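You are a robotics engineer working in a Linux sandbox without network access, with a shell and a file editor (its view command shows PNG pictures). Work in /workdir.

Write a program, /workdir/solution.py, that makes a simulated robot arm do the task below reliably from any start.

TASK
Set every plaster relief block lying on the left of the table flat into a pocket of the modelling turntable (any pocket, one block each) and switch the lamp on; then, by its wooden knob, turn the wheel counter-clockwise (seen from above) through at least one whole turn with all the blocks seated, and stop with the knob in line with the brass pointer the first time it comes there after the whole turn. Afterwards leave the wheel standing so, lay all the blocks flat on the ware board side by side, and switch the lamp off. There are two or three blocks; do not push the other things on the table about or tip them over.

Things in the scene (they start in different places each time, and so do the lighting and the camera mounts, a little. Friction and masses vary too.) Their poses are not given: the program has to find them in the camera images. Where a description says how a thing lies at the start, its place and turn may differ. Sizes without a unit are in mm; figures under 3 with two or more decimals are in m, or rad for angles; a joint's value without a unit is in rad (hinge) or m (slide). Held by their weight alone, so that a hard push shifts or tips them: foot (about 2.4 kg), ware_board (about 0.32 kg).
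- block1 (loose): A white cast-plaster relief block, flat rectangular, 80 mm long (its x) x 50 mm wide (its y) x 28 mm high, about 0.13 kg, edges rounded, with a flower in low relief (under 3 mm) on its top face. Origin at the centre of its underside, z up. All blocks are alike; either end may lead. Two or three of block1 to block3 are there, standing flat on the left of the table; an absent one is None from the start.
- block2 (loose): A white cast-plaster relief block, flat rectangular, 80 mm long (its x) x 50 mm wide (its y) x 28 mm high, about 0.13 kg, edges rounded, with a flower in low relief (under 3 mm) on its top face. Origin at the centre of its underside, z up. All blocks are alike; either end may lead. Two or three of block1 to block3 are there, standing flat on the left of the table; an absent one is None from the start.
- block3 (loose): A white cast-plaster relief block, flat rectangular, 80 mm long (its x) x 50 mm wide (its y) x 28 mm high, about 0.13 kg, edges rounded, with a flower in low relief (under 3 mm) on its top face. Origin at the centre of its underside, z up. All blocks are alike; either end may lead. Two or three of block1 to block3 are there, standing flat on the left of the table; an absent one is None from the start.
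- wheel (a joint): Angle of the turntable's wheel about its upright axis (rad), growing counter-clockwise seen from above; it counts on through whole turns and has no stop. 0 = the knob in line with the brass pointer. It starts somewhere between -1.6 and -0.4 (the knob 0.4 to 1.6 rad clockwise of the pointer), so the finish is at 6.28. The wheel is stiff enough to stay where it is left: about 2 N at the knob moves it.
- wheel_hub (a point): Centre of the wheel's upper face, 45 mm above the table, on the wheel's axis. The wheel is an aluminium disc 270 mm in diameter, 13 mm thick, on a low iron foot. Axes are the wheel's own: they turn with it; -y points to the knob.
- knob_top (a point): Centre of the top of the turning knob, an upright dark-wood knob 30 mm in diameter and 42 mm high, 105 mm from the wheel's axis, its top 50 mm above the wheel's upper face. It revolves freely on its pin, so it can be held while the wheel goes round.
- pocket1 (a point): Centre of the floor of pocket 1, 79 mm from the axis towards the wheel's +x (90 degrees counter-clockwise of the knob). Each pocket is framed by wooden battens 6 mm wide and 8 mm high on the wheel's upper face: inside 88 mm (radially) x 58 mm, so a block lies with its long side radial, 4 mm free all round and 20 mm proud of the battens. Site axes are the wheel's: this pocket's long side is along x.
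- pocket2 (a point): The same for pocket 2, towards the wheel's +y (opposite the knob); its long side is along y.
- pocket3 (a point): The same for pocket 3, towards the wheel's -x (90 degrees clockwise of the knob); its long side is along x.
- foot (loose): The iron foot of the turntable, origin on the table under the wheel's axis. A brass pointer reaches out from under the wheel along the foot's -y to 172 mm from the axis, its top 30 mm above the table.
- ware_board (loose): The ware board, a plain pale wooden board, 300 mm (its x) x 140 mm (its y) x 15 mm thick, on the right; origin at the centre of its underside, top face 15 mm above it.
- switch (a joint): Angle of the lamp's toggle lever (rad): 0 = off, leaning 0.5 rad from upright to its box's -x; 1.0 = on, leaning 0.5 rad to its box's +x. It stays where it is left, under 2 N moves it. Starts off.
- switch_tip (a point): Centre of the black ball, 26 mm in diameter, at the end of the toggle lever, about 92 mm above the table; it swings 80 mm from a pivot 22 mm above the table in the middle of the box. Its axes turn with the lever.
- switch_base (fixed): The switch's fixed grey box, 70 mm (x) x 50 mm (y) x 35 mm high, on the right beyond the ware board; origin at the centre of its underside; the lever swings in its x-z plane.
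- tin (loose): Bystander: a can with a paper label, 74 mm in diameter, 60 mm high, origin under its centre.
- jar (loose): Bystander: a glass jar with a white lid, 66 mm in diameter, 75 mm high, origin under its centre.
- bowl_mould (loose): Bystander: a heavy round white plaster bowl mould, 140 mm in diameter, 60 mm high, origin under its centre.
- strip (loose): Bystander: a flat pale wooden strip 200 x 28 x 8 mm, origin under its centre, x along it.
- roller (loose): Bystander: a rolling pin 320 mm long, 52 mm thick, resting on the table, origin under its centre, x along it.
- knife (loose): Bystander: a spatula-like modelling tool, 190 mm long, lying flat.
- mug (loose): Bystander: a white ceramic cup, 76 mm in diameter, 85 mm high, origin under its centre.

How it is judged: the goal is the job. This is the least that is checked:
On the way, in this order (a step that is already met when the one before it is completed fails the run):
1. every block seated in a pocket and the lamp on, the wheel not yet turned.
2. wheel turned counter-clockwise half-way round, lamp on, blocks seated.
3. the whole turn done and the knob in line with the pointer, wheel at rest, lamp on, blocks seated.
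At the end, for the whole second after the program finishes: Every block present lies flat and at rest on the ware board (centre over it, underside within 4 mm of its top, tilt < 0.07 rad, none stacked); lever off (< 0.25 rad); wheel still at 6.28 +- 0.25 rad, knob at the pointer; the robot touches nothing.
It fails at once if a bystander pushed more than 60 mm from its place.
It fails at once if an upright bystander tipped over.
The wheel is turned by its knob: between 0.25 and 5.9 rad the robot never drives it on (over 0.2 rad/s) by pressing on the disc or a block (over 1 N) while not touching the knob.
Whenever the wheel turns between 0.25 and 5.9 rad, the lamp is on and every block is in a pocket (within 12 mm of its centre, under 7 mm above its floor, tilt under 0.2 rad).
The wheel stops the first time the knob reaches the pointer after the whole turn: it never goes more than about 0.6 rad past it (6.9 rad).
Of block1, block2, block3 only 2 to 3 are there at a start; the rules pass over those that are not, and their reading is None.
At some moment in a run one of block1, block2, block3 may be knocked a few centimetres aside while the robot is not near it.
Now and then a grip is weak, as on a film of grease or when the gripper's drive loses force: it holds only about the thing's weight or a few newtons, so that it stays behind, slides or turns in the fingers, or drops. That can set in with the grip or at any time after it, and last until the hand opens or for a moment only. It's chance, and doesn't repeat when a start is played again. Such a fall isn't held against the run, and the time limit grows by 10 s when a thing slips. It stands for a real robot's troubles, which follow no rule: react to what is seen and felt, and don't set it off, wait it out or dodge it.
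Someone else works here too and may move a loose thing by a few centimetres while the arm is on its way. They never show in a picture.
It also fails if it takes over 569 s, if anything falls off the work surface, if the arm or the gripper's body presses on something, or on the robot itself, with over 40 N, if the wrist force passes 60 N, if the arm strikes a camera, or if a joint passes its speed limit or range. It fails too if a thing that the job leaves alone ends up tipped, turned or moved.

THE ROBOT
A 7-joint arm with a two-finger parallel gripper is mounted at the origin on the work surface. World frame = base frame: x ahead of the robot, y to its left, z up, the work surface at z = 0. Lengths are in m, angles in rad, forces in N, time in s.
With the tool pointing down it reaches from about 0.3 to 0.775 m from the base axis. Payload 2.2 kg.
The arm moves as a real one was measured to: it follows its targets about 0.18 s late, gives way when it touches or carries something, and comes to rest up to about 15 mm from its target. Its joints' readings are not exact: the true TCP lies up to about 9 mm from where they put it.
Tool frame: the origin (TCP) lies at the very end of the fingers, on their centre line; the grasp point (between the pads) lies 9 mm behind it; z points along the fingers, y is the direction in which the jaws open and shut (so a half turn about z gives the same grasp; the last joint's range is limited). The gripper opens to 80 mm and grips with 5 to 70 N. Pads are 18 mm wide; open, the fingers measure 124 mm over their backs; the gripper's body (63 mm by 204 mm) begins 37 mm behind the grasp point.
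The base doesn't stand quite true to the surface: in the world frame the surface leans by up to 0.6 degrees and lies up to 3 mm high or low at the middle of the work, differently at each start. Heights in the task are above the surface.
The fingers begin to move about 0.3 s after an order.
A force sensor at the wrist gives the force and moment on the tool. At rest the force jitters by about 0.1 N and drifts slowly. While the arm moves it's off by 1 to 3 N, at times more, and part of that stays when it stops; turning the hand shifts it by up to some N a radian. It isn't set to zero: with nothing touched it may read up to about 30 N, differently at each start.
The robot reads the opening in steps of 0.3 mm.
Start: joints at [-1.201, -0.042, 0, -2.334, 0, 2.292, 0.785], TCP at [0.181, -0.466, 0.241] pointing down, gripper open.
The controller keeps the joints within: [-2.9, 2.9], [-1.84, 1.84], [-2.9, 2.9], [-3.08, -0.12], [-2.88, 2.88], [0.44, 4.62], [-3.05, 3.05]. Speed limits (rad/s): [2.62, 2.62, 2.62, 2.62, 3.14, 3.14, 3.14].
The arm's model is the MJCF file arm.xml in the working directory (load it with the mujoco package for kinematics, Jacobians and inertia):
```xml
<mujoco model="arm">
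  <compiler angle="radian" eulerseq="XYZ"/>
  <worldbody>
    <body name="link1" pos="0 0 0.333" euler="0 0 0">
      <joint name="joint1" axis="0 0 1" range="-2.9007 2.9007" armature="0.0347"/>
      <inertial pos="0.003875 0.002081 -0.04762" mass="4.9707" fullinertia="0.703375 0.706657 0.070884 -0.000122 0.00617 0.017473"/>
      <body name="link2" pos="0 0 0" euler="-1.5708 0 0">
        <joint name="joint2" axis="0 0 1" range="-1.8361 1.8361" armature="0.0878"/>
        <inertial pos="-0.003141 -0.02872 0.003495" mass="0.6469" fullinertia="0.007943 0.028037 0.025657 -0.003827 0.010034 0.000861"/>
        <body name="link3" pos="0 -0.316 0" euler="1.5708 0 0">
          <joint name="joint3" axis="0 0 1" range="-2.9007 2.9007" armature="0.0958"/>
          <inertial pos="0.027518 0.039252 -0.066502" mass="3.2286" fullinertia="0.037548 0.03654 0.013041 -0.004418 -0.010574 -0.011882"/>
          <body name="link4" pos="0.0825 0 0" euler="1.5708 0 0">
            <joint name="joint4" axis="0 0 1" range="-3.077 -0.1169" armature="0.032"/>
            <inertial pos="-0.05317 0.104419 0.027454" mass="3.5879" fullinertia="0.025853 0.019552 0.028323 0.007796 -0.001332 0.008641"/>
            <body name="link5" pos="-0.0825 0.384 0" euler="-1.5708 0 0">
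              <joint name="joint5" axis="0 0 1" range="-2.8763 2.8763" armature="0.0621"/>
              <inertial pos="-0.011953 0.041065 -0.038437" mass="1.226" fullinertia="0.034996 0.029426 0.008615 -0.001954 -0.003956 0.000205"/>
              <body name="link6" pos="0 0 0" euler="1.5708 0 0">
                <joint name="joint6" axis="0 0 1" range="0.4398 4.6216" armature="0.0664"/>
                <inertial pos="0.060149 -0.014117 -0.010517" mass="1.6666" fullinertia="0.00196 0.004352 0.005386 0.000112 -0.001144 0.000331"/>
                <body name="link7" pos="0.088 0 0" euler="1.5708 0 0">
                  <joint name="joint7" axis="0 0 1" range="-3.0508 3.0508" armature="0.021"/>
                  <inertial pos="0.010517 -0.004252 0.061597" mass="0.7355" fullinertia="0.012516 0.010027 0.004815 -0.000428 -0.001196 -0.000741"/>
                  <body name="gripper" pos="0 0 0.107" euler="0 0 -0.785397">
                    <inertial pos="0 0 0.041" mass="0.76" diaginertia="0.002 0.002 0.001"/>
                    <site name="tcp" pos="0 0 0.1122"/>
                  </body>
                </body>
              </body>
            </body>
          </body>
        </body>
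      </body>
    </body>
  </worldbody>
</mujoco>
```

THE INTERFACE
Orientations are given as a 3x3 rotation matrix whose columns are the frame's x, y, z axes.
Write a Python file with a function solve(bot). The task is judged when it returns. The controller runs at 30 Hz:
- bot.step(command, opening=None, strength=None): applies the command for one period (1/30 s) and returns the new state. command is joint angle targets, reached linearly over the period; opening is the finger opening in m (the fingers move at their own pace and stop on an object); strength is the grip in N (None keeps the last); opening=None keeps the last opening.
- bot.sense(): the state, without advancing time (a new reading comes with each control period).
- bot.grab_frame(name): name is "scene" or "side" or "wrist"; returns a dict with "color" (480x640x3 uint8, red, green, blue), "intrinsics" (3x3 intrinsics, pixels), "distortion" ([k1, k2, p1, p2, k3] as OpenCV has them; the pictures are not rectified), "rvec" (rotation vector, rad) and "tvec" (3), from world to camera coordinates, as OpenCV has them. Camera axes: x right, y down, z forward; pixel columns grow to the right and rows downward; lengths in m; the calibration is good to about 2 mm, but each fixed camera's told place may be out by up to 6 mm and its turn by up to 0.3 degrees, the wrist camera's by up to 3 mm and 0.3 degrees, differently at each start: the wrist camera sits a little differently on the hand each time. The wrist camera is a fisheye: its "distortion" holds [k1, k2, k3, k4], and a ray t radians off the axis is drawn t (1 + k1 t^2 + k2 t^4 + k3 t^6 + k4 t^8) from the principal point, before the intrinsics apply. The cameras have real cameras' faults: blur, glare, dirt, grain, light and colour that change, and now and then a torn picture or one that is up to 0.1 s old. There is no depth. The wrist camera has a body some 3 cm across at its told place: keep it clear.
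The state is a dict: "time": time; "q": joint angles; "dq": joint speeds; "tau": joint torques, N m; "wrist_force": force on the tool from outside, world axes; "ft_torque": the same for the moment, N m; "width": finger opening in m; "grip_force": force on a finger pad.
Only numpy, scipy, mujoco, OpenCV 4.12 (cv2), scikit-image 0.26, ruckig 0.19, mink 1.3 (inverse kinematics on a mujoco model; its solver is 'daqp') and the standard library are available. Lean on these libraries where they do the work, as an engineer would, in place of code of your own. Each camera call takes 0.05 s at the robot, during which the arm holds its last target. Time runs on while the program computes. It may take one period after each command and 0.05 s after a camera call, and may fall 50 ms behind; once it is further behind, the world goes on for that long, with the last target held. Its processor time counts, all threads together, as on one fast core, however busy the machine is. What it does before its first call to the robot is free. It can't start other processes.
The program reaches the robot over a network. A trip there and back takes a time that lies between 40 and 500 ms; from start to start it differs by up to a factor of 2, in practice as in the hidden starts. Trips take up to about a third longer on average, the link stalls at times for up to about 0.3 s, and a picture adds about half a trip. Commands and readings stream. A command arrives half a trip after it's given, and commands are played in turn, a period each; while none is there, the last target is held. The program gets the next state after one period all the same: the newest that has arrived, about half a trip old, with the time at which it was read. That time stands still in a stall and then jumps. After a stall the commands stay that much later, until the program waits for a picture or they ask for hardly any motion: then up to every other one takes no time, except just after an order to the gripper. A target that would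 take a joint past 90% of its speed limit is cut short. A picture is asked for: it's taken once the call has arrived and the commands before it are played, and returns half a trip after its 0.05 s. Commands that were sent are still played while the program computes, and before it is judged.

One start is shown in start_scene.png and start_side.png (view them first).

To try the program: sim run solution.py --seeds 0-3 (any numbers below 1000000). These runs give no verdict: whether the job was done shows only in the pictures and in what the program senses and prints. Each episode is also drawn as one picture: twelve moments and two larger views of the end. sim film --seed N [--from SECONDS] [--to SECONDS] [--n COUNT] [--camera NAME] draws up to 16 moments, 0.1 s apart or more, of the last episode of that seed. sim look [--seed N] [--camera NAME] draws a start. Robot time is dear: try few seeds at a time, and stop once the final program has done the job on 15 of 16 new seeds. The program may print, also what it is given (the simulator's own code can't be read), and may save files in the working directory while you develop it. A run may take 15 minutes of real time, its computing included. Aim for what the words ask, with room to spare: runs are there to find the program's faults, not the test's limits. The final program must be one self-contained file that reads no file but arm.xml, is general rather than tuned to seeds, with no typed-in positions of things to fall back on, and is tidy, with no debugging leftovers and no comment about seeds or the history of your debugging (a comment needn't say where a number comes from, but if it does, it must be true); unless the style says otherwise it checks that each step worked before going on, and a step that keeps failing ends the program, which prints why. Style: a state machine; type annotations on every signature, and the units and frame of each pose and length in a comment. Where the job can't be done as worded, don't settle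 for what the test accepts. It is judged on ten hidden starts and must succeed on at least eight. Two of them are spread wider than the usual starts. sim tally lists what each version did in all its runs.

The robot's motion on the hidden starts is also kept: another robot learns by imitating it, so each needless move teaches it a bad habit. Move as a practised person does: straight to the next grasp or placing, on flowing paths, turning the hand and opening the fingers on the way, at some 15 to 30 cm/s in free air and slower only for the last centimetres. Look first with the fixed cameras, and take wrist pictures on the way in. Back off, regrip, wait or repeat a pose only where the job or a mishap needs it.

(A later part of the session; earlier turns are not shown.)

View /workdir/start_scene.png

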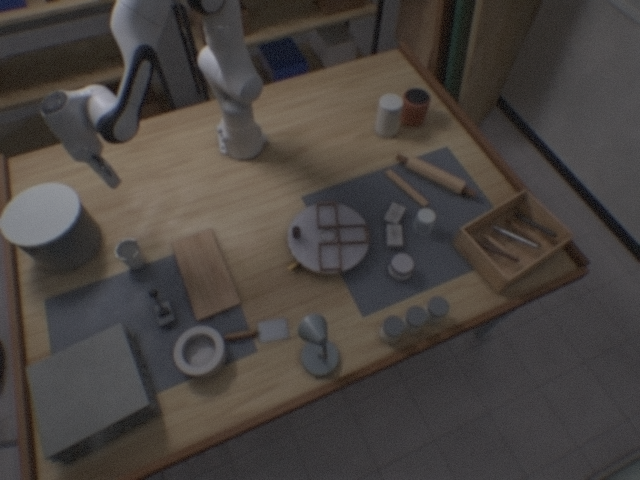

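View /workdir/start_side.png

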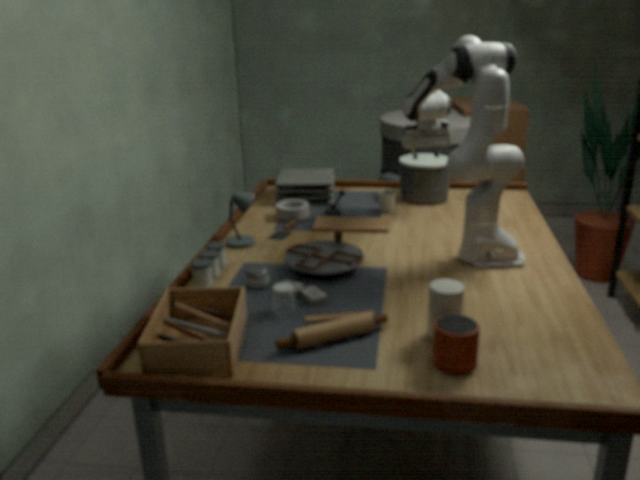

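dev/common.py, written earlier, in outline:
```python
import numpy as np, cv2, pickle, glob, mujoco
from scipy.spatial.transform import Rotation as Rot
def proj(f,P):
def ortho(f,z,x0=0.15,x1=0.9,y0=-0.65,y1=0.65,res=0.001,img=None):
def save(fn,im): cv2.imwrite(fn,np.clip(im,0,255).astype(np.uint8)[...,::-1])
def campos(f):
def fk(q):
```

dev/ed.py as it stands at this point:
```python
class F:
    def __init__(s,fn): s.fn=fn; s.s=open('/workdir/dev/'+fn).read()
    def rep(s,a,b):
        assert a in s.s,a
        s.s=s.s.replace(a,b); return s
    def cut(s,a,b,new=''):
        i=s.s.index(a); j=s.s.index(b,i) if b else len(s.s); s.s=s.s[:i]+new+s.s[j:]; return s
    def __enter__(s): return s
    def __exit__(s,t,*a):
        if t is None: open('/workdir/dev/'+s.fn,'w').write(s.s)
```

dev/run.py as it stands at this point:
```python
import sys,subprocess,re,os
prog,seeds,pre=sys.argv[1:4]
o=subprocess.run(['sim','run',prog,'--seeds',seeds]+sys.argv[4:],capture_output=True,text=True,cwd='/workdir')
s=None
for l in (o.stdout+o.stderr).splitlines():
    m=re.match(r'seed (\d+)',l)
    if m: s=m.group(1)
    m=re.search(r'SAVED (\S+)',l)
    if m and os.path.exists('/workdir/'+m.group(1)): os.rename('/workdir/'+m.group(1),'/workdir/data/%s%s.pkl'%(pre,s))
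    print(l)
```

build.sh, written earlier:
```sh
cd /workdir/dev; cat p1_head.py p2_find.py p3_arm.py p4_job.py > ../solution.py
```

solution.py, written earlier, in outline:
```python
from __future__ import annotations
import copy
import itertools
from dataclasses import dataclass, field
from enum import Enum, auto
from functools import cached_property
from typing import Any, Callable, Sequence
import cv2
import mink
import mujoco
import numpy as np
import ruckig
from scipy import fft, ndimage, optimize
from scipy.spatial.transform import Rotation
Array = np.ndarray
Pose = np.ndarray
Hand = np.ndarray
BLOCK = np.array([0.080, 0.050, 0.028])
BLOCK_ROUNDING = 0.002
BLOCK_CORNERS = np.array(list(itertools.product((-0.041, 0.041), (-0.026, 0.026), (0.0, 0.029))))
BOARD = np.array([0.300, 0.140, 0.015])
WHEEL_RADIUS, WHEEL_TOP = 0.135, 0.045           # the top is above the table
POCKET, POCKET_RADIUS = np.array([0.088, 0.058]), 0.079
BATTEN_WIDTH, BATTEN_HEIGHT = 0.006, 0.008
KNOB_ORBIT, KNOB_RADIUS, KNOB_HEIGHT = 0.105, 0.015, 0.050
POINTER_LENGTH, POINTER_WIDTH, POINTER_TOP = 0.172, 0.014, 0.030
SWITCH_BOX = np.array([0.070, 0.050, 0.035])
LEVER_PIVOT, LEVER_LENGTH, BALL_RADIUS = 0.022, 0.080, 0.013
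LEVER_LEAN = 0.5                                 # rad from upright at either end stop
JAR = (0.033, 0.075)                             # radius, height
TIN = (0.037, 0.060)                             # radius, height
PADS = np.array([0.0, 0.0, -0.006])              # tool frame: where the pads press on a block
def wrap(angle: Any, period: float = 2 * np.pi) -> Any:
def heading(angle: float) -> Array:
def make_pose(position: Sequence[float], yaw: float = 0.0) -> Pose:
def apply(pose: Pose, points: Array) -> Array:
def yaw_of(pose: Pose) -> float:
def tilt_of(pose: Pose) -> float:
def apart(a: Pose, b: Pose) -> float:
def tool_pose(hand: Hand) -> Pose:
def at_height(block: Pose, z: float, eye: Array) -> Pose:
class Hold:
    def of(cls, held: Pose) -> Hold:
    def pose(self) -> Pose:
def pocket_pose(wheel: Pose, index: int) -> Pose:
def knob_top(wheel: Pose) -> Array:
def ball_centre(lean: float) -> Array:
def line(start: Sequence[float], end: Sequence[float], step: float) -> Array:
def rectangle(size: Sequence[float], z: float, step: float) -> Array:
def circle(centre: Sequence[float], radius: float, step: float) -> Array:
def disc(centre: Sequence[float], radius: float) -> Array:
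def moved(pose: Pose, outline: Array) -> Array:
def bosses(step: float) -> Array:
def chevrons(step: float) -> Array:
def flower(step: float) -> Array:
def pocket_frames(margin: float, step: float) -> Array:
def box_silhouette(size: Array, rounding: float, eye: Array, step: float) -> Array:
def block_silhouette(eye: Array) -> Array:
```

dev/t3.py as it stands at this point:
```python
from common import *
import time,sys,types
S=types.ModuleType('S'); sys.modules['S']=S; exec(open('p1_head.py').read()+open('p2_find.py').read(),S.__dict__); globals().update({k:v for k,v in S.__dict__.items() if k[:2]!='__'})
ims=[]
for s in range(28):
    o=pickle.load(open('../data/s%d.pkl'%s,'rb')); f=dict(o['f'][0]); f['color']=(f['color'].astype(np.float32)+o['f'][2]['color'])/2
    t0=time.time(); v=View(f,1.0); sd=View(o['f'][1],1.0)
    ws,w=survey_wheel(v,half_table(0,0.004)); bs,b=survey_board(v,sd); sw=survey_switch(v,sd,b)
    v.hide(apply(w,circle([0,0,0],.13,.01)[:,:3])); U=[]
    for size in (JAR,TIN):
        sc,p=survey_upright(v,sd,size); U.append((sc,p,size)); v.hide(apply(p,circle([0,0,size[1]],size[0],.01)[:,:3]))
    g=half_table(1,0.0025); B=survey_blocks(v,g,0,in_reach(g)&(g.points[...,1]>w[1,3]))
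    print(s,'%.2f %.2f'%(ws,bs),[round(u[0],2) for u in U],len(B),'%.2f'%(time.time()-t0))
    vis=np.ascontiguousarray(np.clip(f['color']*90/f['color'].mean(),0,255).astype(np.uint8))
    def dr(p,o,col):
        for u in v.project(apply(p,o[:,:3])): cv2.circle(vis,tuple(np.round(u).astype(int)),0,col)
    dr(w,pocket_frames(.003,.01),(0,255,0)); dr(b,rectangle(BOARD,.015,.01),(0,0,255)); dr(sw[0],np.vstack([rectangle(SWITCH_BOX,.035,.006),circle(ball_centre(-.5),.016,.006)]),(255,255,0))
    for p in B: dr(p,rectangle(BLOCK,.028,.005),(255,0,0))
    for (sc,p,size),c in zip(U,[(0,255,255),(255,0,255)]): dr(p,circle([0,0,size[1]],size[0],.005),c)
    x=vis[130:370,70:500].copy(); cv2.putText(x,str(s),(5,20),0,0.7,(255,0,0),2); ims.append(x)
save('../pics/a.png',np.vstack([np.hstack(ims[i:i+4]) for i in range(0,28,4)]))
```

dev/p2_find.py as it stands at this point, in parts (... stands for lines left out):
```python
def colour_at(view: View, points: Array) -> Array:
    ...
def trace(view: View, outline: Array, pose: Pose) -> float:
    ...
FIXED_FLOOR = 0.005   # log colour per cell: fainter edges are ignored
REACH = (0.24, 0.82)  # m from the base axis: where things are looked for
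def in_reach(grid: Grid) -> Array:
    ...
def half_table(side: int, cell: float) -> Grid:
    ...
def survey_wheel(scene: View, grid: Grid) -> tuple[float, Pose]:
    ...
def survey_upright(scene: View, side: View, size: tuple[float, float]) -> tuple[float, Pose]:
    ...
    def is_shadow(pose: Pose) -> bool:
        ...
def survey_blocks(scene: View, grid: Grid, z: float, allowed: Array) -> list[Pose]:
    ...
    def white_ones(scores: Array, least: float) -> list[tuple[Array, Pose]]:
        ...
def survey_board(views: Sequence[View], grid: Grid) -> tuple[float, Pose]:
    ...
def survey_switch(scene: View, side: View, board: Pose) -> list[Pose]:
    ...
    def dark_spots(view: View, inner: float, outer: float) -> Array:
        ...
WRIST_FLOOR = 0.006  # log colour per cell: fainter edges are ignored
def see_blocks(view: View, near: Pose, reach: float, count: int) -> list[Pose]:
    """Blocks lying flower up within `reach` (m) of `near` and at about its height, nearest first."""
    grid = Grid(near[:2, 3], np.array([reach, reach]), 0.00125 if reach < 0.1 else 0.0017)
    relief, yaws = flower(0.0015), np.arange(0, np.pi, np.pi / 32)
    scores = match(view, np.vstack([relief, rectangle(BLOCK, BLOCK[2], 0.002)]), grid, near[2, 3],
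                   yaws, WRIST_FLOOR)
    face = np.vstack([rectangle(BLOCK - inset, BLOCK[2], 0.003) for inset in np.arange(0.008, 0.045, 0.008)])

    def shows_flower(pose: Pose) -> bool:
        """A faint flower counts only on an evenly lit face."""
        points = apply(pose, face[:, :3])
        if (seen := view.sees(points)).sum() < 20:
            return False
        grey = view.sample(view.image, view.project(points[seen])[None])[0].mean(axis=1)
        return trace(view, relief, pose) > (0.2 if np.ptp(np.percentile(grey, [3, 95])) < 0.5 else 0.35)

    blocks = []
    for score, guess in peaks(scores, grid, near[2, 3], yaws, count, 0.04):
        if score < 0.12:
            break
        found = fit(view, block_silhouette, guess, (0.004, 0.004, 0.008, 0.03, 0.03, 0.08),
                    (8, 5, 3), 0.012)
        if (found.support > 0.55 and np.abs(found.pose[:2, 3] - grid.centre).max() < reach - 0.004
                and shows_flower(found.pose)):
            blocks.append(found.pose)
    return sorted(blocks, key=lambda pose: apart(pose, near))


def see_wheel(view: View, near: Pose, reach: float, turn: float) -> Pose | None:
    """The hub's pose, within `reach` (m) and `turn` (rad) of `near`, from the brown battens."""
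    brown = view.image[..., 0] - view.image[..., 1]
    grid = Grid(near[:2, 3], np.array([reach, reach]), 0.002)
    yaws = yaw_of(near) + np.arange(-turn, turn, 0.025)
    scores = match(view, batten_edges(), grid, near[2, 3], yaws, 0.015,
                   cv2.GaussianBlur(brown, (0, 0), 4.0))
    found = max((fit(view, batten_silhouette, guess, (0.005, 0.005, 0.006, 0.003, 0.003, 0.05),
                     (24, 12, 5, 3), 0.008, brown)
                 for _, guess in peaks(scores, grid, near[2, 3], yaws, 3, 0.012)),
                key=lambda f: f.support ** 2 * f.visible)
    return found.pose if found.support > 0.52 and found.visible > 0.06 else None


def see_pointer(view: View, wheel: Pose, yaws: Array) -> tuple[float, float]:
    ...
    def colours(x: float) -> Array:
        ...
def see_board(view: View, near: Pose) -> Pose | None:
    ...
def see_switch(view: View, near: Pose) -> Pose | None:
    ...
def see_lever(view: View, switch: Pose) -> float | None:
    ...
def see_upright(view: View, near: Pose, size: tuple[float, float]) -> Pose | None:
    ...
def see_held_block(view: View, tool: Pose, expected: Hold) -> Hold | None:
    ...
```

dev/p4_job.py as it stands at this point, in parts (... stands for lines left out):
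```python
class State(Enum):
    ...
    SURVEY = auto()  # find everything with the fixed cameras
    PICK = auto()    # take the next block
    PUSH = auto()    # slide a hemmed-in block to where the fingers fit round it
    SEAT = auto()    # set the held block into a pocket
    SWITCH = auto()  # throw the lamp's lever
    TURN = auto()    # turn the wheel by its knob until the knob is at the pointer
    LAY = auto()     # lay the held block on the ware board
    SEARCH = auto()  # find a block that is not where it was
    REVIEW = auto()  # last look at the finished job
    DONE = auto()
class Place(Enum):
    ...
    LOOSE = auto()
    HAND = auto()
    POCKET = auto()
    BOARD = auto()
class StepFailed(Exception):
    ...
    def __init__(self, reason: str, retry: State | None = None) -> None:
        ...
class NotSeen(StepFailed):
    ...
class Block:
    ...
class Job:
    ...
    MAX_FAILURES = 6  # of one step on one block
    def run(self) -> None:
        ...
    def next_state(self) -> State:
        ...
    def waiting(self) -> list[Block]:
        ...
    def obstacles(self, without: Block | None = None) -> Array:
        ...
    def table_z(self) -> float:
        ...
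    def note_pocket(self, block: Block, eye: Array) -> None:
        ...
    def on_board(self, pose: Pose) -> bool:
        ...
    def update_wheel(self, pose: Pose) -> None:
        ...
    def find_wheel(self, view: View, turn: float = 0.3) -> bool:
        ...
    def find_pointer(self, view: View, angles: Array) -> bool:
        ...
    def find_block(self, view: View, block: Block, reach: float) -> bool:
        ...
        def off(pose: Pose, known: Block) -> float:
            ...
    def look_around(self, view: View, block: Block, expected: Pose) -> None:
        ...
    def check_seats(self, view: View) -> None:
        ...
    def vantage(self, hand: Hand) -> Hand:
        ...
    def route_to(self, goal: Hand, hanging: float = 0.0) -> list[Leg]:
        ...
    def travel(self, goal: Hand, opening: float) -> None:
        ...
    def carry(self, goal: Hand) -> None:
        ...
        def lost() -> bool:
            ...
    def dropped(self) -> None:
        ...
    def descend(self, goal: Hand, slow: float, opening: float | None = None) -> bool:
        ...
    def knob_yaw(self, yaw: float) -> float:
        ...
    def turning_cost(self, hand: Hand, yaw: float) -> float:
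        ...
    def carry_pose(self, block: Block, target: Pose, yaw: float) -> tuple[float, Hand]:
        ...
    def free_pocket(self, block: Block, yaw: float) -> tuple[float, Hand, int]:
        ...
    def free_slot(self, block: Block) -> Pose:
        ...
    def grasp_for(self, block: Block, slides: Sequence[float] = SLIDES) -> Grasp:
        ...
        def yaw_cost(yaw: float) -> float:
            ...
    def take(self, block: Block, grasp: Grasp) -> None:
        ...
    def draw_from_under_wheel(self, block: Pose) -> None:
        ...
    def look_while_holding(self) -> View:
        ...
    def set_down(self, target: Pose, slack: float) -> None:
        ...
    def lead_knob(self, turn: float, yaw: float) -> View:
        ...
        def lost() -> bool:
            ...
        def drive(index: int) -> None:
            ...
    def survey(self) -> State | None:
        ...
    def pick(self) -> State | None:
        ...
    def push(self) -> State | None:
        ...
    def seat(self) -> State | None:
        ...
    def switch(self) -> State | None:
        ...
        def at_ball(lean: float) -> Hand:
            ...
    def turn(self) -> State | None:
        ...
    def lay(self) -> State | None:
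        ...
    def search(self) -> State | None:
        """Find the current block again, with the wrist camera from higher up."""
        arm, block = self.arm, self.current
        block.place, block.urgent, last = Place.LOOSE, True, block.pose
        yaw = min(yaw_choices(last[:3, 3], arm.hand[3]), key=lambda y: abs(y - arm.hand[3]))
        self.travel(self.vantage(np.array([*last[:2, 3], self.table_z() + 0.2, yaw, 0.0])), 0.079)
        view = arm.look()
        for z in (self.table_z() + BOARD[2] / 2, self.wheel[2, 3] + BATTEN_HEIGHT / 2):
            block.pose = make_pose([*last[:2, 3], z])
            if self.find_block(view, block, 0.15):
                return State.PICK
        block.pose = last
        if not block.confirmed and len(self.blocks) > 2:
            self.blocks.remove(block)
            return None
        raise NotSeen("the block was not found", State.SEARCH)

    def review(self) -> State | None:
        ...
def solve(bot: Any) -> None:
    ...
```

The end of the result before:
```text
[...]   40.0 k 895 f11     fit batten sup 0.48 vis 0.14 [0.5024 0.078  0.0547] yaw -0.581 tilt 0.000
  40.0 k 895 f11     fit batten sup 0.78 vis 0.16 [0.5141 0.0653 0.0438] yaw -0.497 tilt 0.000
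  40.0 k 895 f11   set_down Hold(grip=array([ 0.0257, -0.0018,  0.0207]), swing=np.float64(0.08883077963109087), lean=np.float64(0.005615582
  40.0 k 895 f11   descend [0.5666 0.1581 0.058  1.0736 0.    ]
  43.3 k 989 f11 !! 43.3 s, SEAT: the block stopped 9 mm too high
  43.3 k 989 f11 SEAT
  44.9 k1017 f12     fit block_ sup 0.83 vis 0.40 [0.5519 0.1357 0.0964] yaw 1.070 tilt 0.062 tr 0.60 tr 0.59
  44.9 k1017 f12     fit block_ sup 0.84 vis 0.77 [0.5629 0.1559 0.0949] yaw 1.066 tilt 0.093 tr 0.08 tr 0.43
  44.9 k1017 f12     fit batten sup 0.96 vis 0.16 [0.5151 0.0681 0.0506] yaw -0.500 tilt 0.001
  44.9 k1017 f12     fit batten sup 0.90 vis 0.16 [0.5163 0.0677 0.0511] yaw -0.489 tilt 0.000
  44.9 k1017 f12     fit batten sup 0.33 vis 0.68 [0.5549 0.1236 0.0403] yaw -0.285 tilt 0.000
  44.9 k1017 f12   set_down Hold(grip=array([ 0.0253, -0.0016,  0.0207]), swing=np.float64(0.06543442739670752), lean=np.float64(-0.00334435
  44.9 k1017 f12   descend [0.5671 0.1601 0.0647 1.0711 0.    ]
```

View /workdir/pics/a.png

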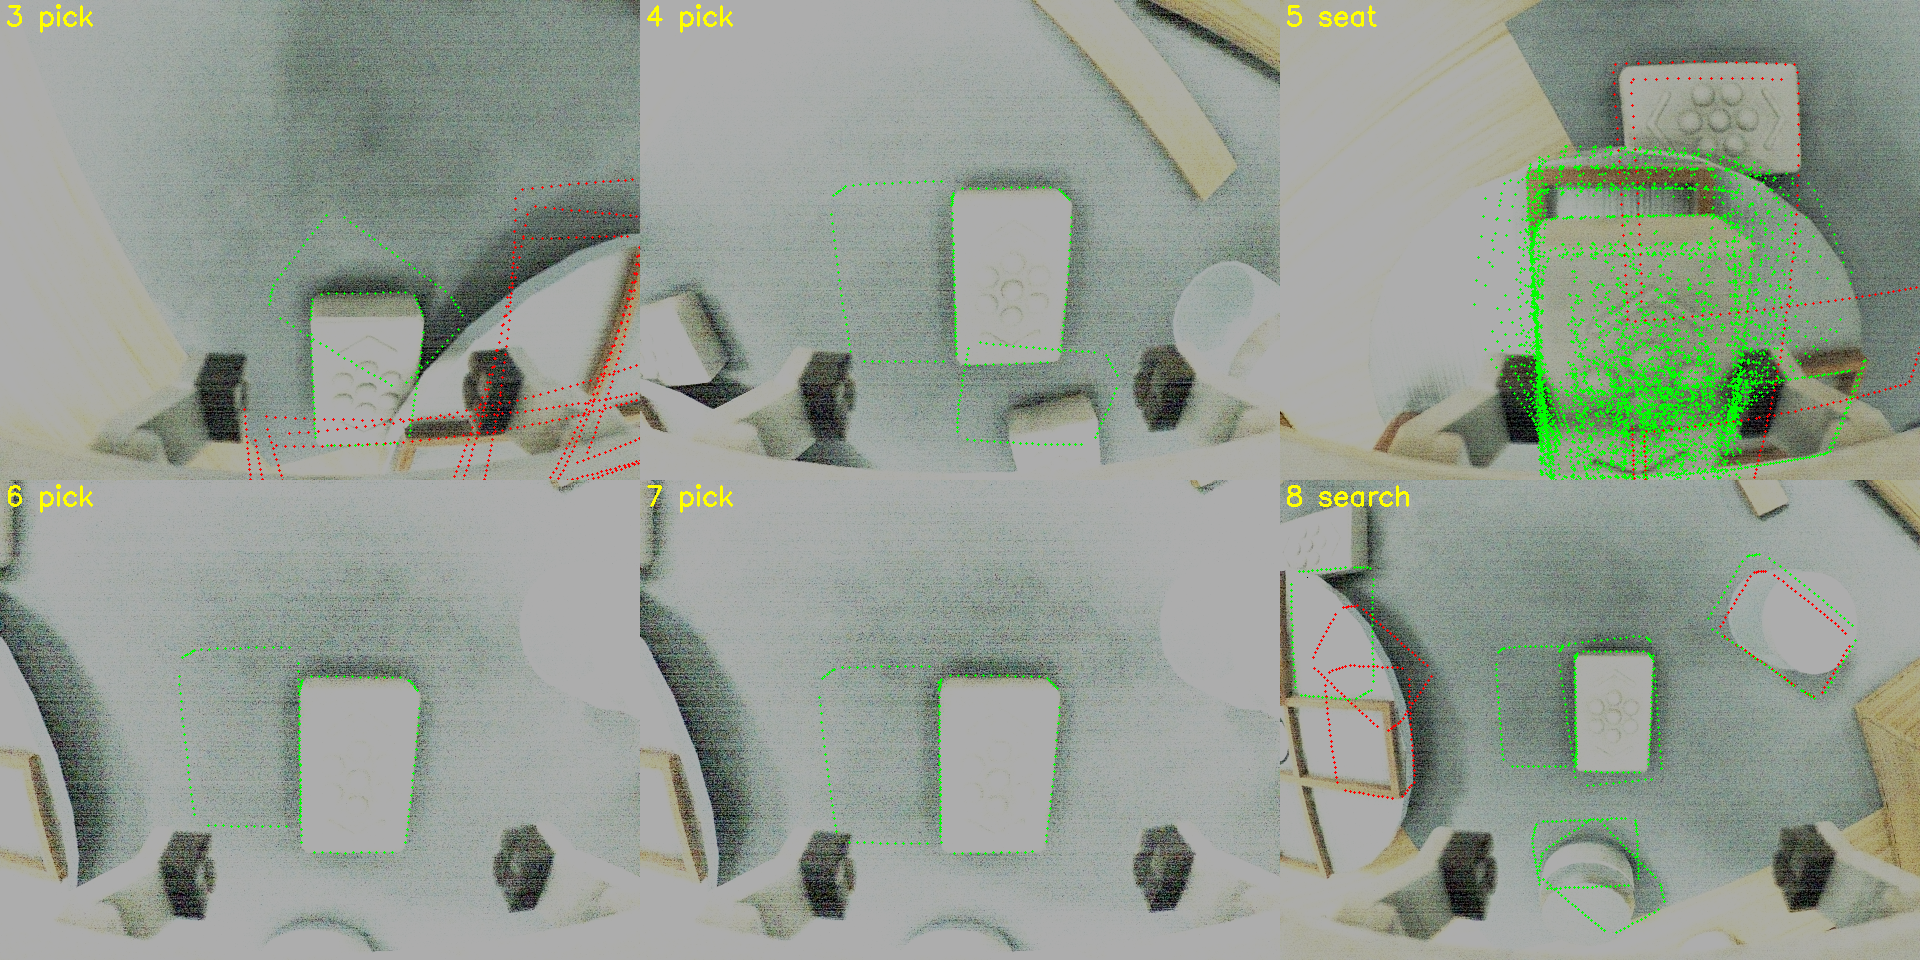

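```bash
cd /workdir/dev; cat probe0.py; cat > t9.py <<'EOF'
from common import *
import sys,re; sys.path.insert(0,'/workdir'); import solution as S
of=S.fit; got=[]
def nf(*a,**k):
    x=of(*a,**k); got.append(x); return x
S.fit=nf; B=[]; W=[]
for fn in sorted(glob.glob('/workdir/data/r*.pkl')):
    L=pickle.load(open(fn,'rb'))
    for i,f in enumerate(L['f']):
        for n,a,clear in f['calls']:
            if n not in('see_blocks','see_wheel'): continue
            v=S.View(f,.8); v.clear=clear; got.clear(); r=getattr(S,n)(v,*a); name=fn[-7:-4]+':%d%s'%(i,f['tag'][:2])
            if n=='see_wheel':
                g=sorted(got,key=lambda x:-(x.support-.5)*x.visible**.5); W.append((round(g[0].support,2),round(g[0].visible,2),round(1e3*S.apart(g[0].pose,a[0])),name,None if r is None else round(1e3*S.apart(r,g[0].pose)))); continue
            for x in got:
                p=x.pose
                if x.support<.55: continue
                def grey(o):
                    q=S.apply(p,o[:,:3]); q=q[v.sees(q)]
                    return v.sample(v.image,v.project(q)[None])[0] if len(q)>19 else None
                c=grey(np.vstack([S.rectangle(S.BLOCK-k,.028,.003) for k in (.008,.016,.024,.032,.04)]))
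                if c is None: continue
                c=c.mean(1); top=np.percentile(v.image.mean(2)[::4,::4],99.5)
                B.append((any(p is q for q in r),round(S.trace(v,S.block_silhouette(S.apply(np.linalg.inv(p),v.eye)),p),2),round(S.trace(v,S.flower(.0015),p),2),round(float(np.ptp(np.percentile(c,[3,95]))),2),round(float(top-np.median(c)),2),round(x.visible,2),name))
print('accepted, lowest outline',*sorted(b[1:] for b in B if b[0])[:12],sep='\n  ')
print('rejected, highest outline',*sorted((b[1:] for b in B if not b[0]),reverse=True)[:45],sep='\n  ')
print('wheel',len(W),*sorted(W)[:22],sep='\n  '); print([w for w in W if w[4] is None or w[4]>5])
EOF
python t9.py
```

```text
import numpy as np, pickle, time, os
def solve(bot):
    out={'s':[bot.sense()],'f':[]}
    for n in ['scene','side','scene']:
        f=bot.grab_frame(n); f['name']=n; out['f'].append(f); out['s'].append(bot.sense())
    fn='data/tmp_%d.pkl'%time.time_ns()
    print(round(out['s'][-1]['time'],2),'SAVED',fn)
    pickle.dump(out,open(fn,'wb'))
accepted, lowest outline
  (0.14, 0.45, 1.22, 1.09, 0.78, 'r20:5pi')
  (0.43, 0.53, 0.48, 0.1, 0.4, '/r5:3pi')
  (0.67, 0.38, 0.41, 0.41, 1.0, '/r7:9tu')
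  (0.68, 0.28, 0.2, 0.02, 1.0, '506:9pi')
  (0.68, 0.47, 0.35, 0.48, 1.0, '402:9tu')
  (0.68, 0.49, 0.39, 0.45, 1.0, 'r17:28se')
  (0.68, 0.49, 0.4, 0.45, 1.0, 'r17:25se')
  (0.68, 0.49, 0.4, 0.45, 1.0, 'r17:26se')
  (0.69, 0.45, 0.39, 0.44, 1.0, 'r17:29se')
  (0.69, 0.49, 0.36, 0.46, 1.0, 'r17:27se')
  (0.7, 0.24, 0.2, 0.0, 1.0, '506:3pi')
  (0.7, 0.48, 0.36, 0.46, 0.75, '402:9tu')
rejected, highest outline
  (0.93, 0.0, 0.05, 0.07, 0.95, 'r13:33pi')
  (0.92, 0.61, 0.33, 0.08, 1.0, 'r17:3pi')
  (0.92, 0.0, 0.09, 0.41, 1.0, 'r17:29se')
  (0.92, 0.0, 0.01, 0.08, 1.0, 'r13:38se')
  (0.92, 0.0, 0.01, 0.08, 1.0, 'r13:37se')
  (0.92, 0.0, 0.01, 0.08, 1.0, 'r13:36se')
  (0.92, 0.0, 0.01, 0.08, 1.0, 'r13:35se')
  (0.92, 0.0, 0.01, 0.08, 1.0, 'r13:34se')
  (0.91, 0.07, 0.01, 0.0, 1.0, '506:6pi')
  (0.91, 0.0, 0.11, 0.44, 1.0, 'r17:27se')
  (0.91, 0.0, 0.1, 0.42, 1.0, 'r17:28se')
  (0.91, 0.0, 0.1, 0.42, 1.0, 'r17:26se')
  (0.91, 0.0, 0.1, 0.42, 1.0, 'r17:25se')
  (0.9, 0.16, 0.06, 0.01, 1.0, '506:8se')
  (0.9, 0.08, 0.01, 0.0, 1.0, '506:7pi')
  (0.8, -0.01, 0.25, 0.11, 1.0, 'r17:24pi')
  (0.75, 0.27, 0.86, 0.41, 1.0, '107:22pi')
  (0.73, 0.3, 0.56, 0.5, 1.0, '/r7:10pi')
  (0.72, 0.31, 0.49, 0.1, 0.92, '107:20pi')
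  (0.7, -0.04, 0.44, 0.27, 1.0, '106:16pi')
  (0.68, 0.15, 0.14, 0.08, 1.0, 'r13:38se')
  (0.68, 0.15, 0.14, 0.08, 1.0, 'r13:37se')
  (0.68, 0.15, 0.14, 0.08, 1.0, 'r13:36se')
  (0.68, 0.15, 0.14, 0.08, 1.0, 'r13:35se')
  (0.68, 0.15, 0.14, 0.08, 1.0, 'r13:34se')
  (0.66, 0.18, 1.02, 0.32, 1.0, 'r13:22pi')
  (0.66, 0.1, 0.02, 0.0, 0.94, '506:20la')
  (0.66, 0.01, 0.71, 0.08, 1.0, 'r13:37se')
  (0.66, 0.01, 0.7, 0.08, 1.0, 'r13:38se')
  (0.66, 0.01, 0.7, 0.08, 1.0, 'r13:35se')
  (0.66, 0.01, 0.7, 0.08, 1.0, 'r13:34se')
  (0.66, 0.01, 0.69, 0.08, 1.0, 'r13:36se')
  (0.65, 0.17, 1.02, 0.27, 1.0, 'r13:24pi')
  (0.65, 0.13, 0.86, 0.44, 1.0, 'r26:10pi')
  (0.63, 0.19, 1.15, 0.61, 1.0, '402:13pi')
  (0.63, 0.15, 1.18, 0.63, 1.0, 'r20:16pi')
  (0.63, 0.15, 1.0, 0.64, 1.0, 'r17:19pi')
  (0.63, 0.15, 0.95, 0.19, 1.0, '506:17pi')
  (0.63, 0.14, 0.99, 0.68, 1.0, '402:15pi')
  (0.62, 0.16, 0.87, 0.22, 1.0, '103:14pi')
  (0.62, 0.1, 1.24, 0.74, 0.71, '107:7pi')
  (0.62, -0.01, 0.21, 0.25, 1.0, 'r13:38se')
  (0.62, -0.01, 0.21, 0.25, 1.0, 'r13:37se')
  (0.62, -0.01, 0.21, 0.25, 1.0, 'r13:36se')
  (0.62, -0.01, 0.21, 0.25, 1.0, 'r13:34se')
wheel
  138
  (0.39, 0.1, 70, '101:3pi', None)
  (0.52, 0.27, 65, '506:3pi', None)
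  (0.59, 0.79, 3, '/r7:9tu', 0)
  (0.6, 0.65, 15, '/r7:10pi', 0)
  (0.63, 0.31, 11, '402:4se', 0)
  (0.66, 0.77, 4, '104:9tu', 0)
  (0.75, 0.3, 3, '/r9:4se', 0)
  (0.75, 0.4, 3, '107:13pi', 0)
  (0.75, 0.62, 3, '506:19pi', 0)
  (0.76, 0.27, 4, 'r14:4se', 0)
  (0.76, 0.76, 6, '104:12tu', 0)
  (0.77, 0.31, 12, '105:4se', 0)
  (0.77, 0.56, 1, 'r13:24pi', 0)
  (0.78, 0.16, 69, '506:11se', 0)
  (0.78, 0.55, 3, '105:11pi', 0)
  (0.79, 0.4, 3, '/r7:4se', 0)
  (0.79, 0.57, 2, 'r14:12pi', 0)
  (0.79, 0.73, 1, '106:5pi', 0)
  (0.8, 0.61, 1, '101:16pi', 0)
  (0.8, 0.76, 0, '106:12pi', 0)
  (0.81, 0.57, 1, '106:14pi', 0)
  (0.82, 0.51, 7, '104:4se', 0)
[(0.39, 0.1, 70, '101:3pi', None), (0.96, 0.06, 1, '/r5:8pi', None), (0.52, 0.27, 65, '506:3pi', None), (1.0, 0.06, 2, '506:10pi', 67)]
```

```bash
cd /workdir/dev; cat > e13.py <<'EOF'
from ed import F
with F('p2_find.py') as f:
    f.cut('    def shows_flower(','    blocks = []','''    def is_block(pose: Pose) -> bool:
        """A faint flower counts only on an evenly lit face; an overexposed face needs a clear outline."""
        points = apply(pose, face[:, :3])
        if (seen := view.sees(points)).sum() < 20:
            return False
        grey = view.sample(view.image, view.project(points[seen])[None])[0].mean(axis=1)
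        unevenness = np.ptp(np.percentile(grey, [3, 95]))
        white = np.percentile(view.image[::4, ::4].mean(axis=2), 99.5)
        if np.median(grey) > white - 0.035 and unevenness < 0.3:
            if trace(view, block_silhouette(apply(np.linalg.inv(pose), view.eye)), pose) > 0.62:
                return True
        return trace(view, relief, pose) > (0.2 if unevenness < 0.5 else 0.35)

''')
    f.rep('shows_flower(found.pose)','is_block(found.pose)')
    f.rep('''                key=lambda f: f.support ** 2 * f.visible)
    return found.pose if found.support > 0.52 and found.visible > 0.06 else None''','''                key=lambda f: (f.support - 0.5) * np.sqrt(f.visible))
    needed = 0.52 if apart(found.pose, near) < 0.02 else 0.68
    return found.pose if found.support > needed and found.visible > 0.06 else None''')
with F('p4_job.py') as f:
    f.rep('''        if not block.confirmed and len(self.blocks) > 2:
            self.blocks.remove(block)
''','''        if not block.confirmed and len(self.blocks) > 2 and self.unseen >= 2:
            print("No block lies where the survey showed a third one.")
            self.blocks.remove(block)
''')
EOF
python e13.py; sh build.sh; python t9.py | sed -n '1,28p;$p'; python run.py dev/probe0.py 502,600-630 s | grep -c SAVED; cat > t3.py <<'EOF'
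from common import *
import sys,time; sys.path.insert(0,'/workdir'); from solution import *
ims=[]
for s in sys.argv[1:]:
    o=pickle.load(open('../data/s%s.pkl'%s,'rb')); f=dict(o['f'][0]); f['color']=(f['color'].astype(np.float32)+o['f'][2]['color'])/2
    v=View(f,1.0); sd=View(o['f'][1],1.0)
    ws,w=survey_wheel(v,half_table(0,0.004)); bs,b=survey_board([v,sd],half_table(-1,.004)); sw=survey_switch(v,sd,b)
    v.hide(apply(w,circle([0,0,0],.13,.01)[:,:3])); U=[]
    for size in (JAR,TIN):
        sc,p=survey_upright(v,sd,size); U.append((sc,p,size)); v.hide(apply(p,circle([0,0,size[1]],size[0],.01)[:,:3]))
    g=half_table(1,0.0025); B=survey_blocks(v,g,0,in_reach(g)&(g.points[...,1]>.08))
    print(s,'%.2f %.2f'%(ws,bs),len(B),end=' | ')
    vis=np.ascontiguousarray(np.clip(f['color']*90/f['color'].mean(),0,255).astype(np.uint8))
    def dr(p,o,col):
        for u in v.project(apply(p,o[:,:3])): cv2.circle(vis,tuple(np.round(u).astype(int)),0,col)
    dr(w,pocket_frames(.003,.01),(0,255,0)); dr(b,rectangle(BOARD,.015,.01),(0,0,255)); dr(sw[0],np.vstack([rectangle(SWITCH_BOX,.035,.006),circle(ball_centre(-.5),.016,.006)]),(255,255,0))
    for p in B: dr(p,rectangle(BLOCK,.028,.005),(255,0,0))
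    for (sc,p,size),c in zip(U,[(0,255,255),(255,0,255)]): dr(p,circle([0,0,size[1]],size[0],.005),c)
    x=cv2.resize(vis[140:360,100:480],None,fx=1.3,fy=1.3); cv2.putText(x,str(s),(5,20),0,0.7,(255,0,0),2); ims.append(x)
while len(ims)%16: ims.append(ims[0]*0)
for k in range(0,len(ims),16): save('../pics/s%d.png'%(k//16),np.vstack([np.hstack(ims[i:i+4]) for i in range(k,k+16,4)]))
EOF
python t3.py 502 $(seq 600 630)
```

View /workdir/pics/s0.png

View /workdir/pics/s1.png

```text
accepted, lowest outline
  (0.14, 0.45, 1.22, 1.09, 0.78, 'r20:5pi')
  (0.43, 0.53, 0.48, 0.1, 0.4, '/r5:3pi')
  (0.66, 0.1, 0.02, 0.0, 0.94, '506:20la')
  (0.67, 0.38, 0.41, 0.41, 1.0, '/r7:9tu')
  (0.68, 0.28, 0.2, 0.02, 1.0, '506:9pi')
  (0.68, 0.47, 0.35, 0.48, 1.0, '402:9tu')
  (0.68, 0.49, 0.39, 0.45, 1.0, 'r17:28se')
  (0.68, 0.49, 0.4, 0.45, 1.0, 'r17:25se')
  (0.68, 0.49, 0.4, 0.45, 1.0, 'r17:26se')
  (0.69, 0.45, 0.39, 0.44, 1.0, 'r17:29se')
  (0.69, 0.49, 0.36, 0.46, 1.0, 'r17:27se')
  (0.7, 0.24, 0.2, 0.0, 1.0, '506:3pi')
rejected, highest outline
  (0.93, 0.0, 0.05, 0.07, 0.95, 'r13:33pi')
  (0.92, 0.61, 0.33, 0.08, 1.0, 'r17:3pi')
  (0.92, 0.0, 0.09, 0.41, 1.0, 'r17:29se')
  (0.92, 0.0, 0.01, 0.08, 1.0, 'r13:38se')
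  (0.92, 0.0, 0.01, 0.08, 1.0, 'r13:37se')
  (0.92, 0.0, 0.01, 0.08, 1.0, 'r13:36se')
  (0.92, 0.0, 0.01, 0.08, 1.0, 'r13:35se')
  (0.92, 0.0, 0.01, 0.08, 1.0, 'r13:34se')
  (0.91, 0.0, 0.11, 0.44, 1.0, 'r17:27se')
  (0.91, 0.0, 0.1, 0.42, 1.0, 'r17:28se')
  (0.91, 0.0, 0.1, 0.42, 1.0, 'r17:26se')
  (0.91, 0.0, 0.1, 0.42, 1.0, 'r17:25se')
  (0.8, -0.01, 0.25, 0.11, 1.0, 'r17:24pi')
  (0.75, 0.27, 0.86, 0.41, 1.0, '107:22pi')
[(0.39, 0.1, 70, '101:3pi', None), (0.96, 0.06, 1, '/r5:8pi', None), (0.52, 0.27, 65, '506:3pi', None), (1.0, 0.06, 2, '506:10pi', None)]
32
502 0.55 0.75 3 | 600 0.54 0.63 2 | 601 0.72 0.70 3 | 602 0.69 0.73 2 | 603 0.76 0.98 3 | 604 0.59 0.60 3 | 605 0.64 0.62 2 | 606 0.62 0.73 3 | 607 0.72 0.77 3 | 608 0.57 0.69 3 | 609 0.71 0.85 3 | 610 0.60 0.90 2 | 611 0.69 0.82 3 | 612 0.72 0.78 4 | 613 0.63 0.83 2 | 614 0.59 0.69 3 | 615 0.50 0.85 3 | 616 0.62 1.03 2 | 617 0.61 0.66 3 | 618 0.63 0.87 2 | 619 0.68 0.93 3 | 620 0.70 0.82 2 | 621 0.58 0.76 2 | 622 0.65 0.97 2 | 623 0.55 0.65 2 | 624 0.73 0.72 3 | 625 0.67 0.71 3 | 626 0.59 0.89 3 | 627 0.69 0.77 3 | 628 0.59 0.65 3 | 629 0.63 0.81 2 | 630 0.62 0.72 3 |
```

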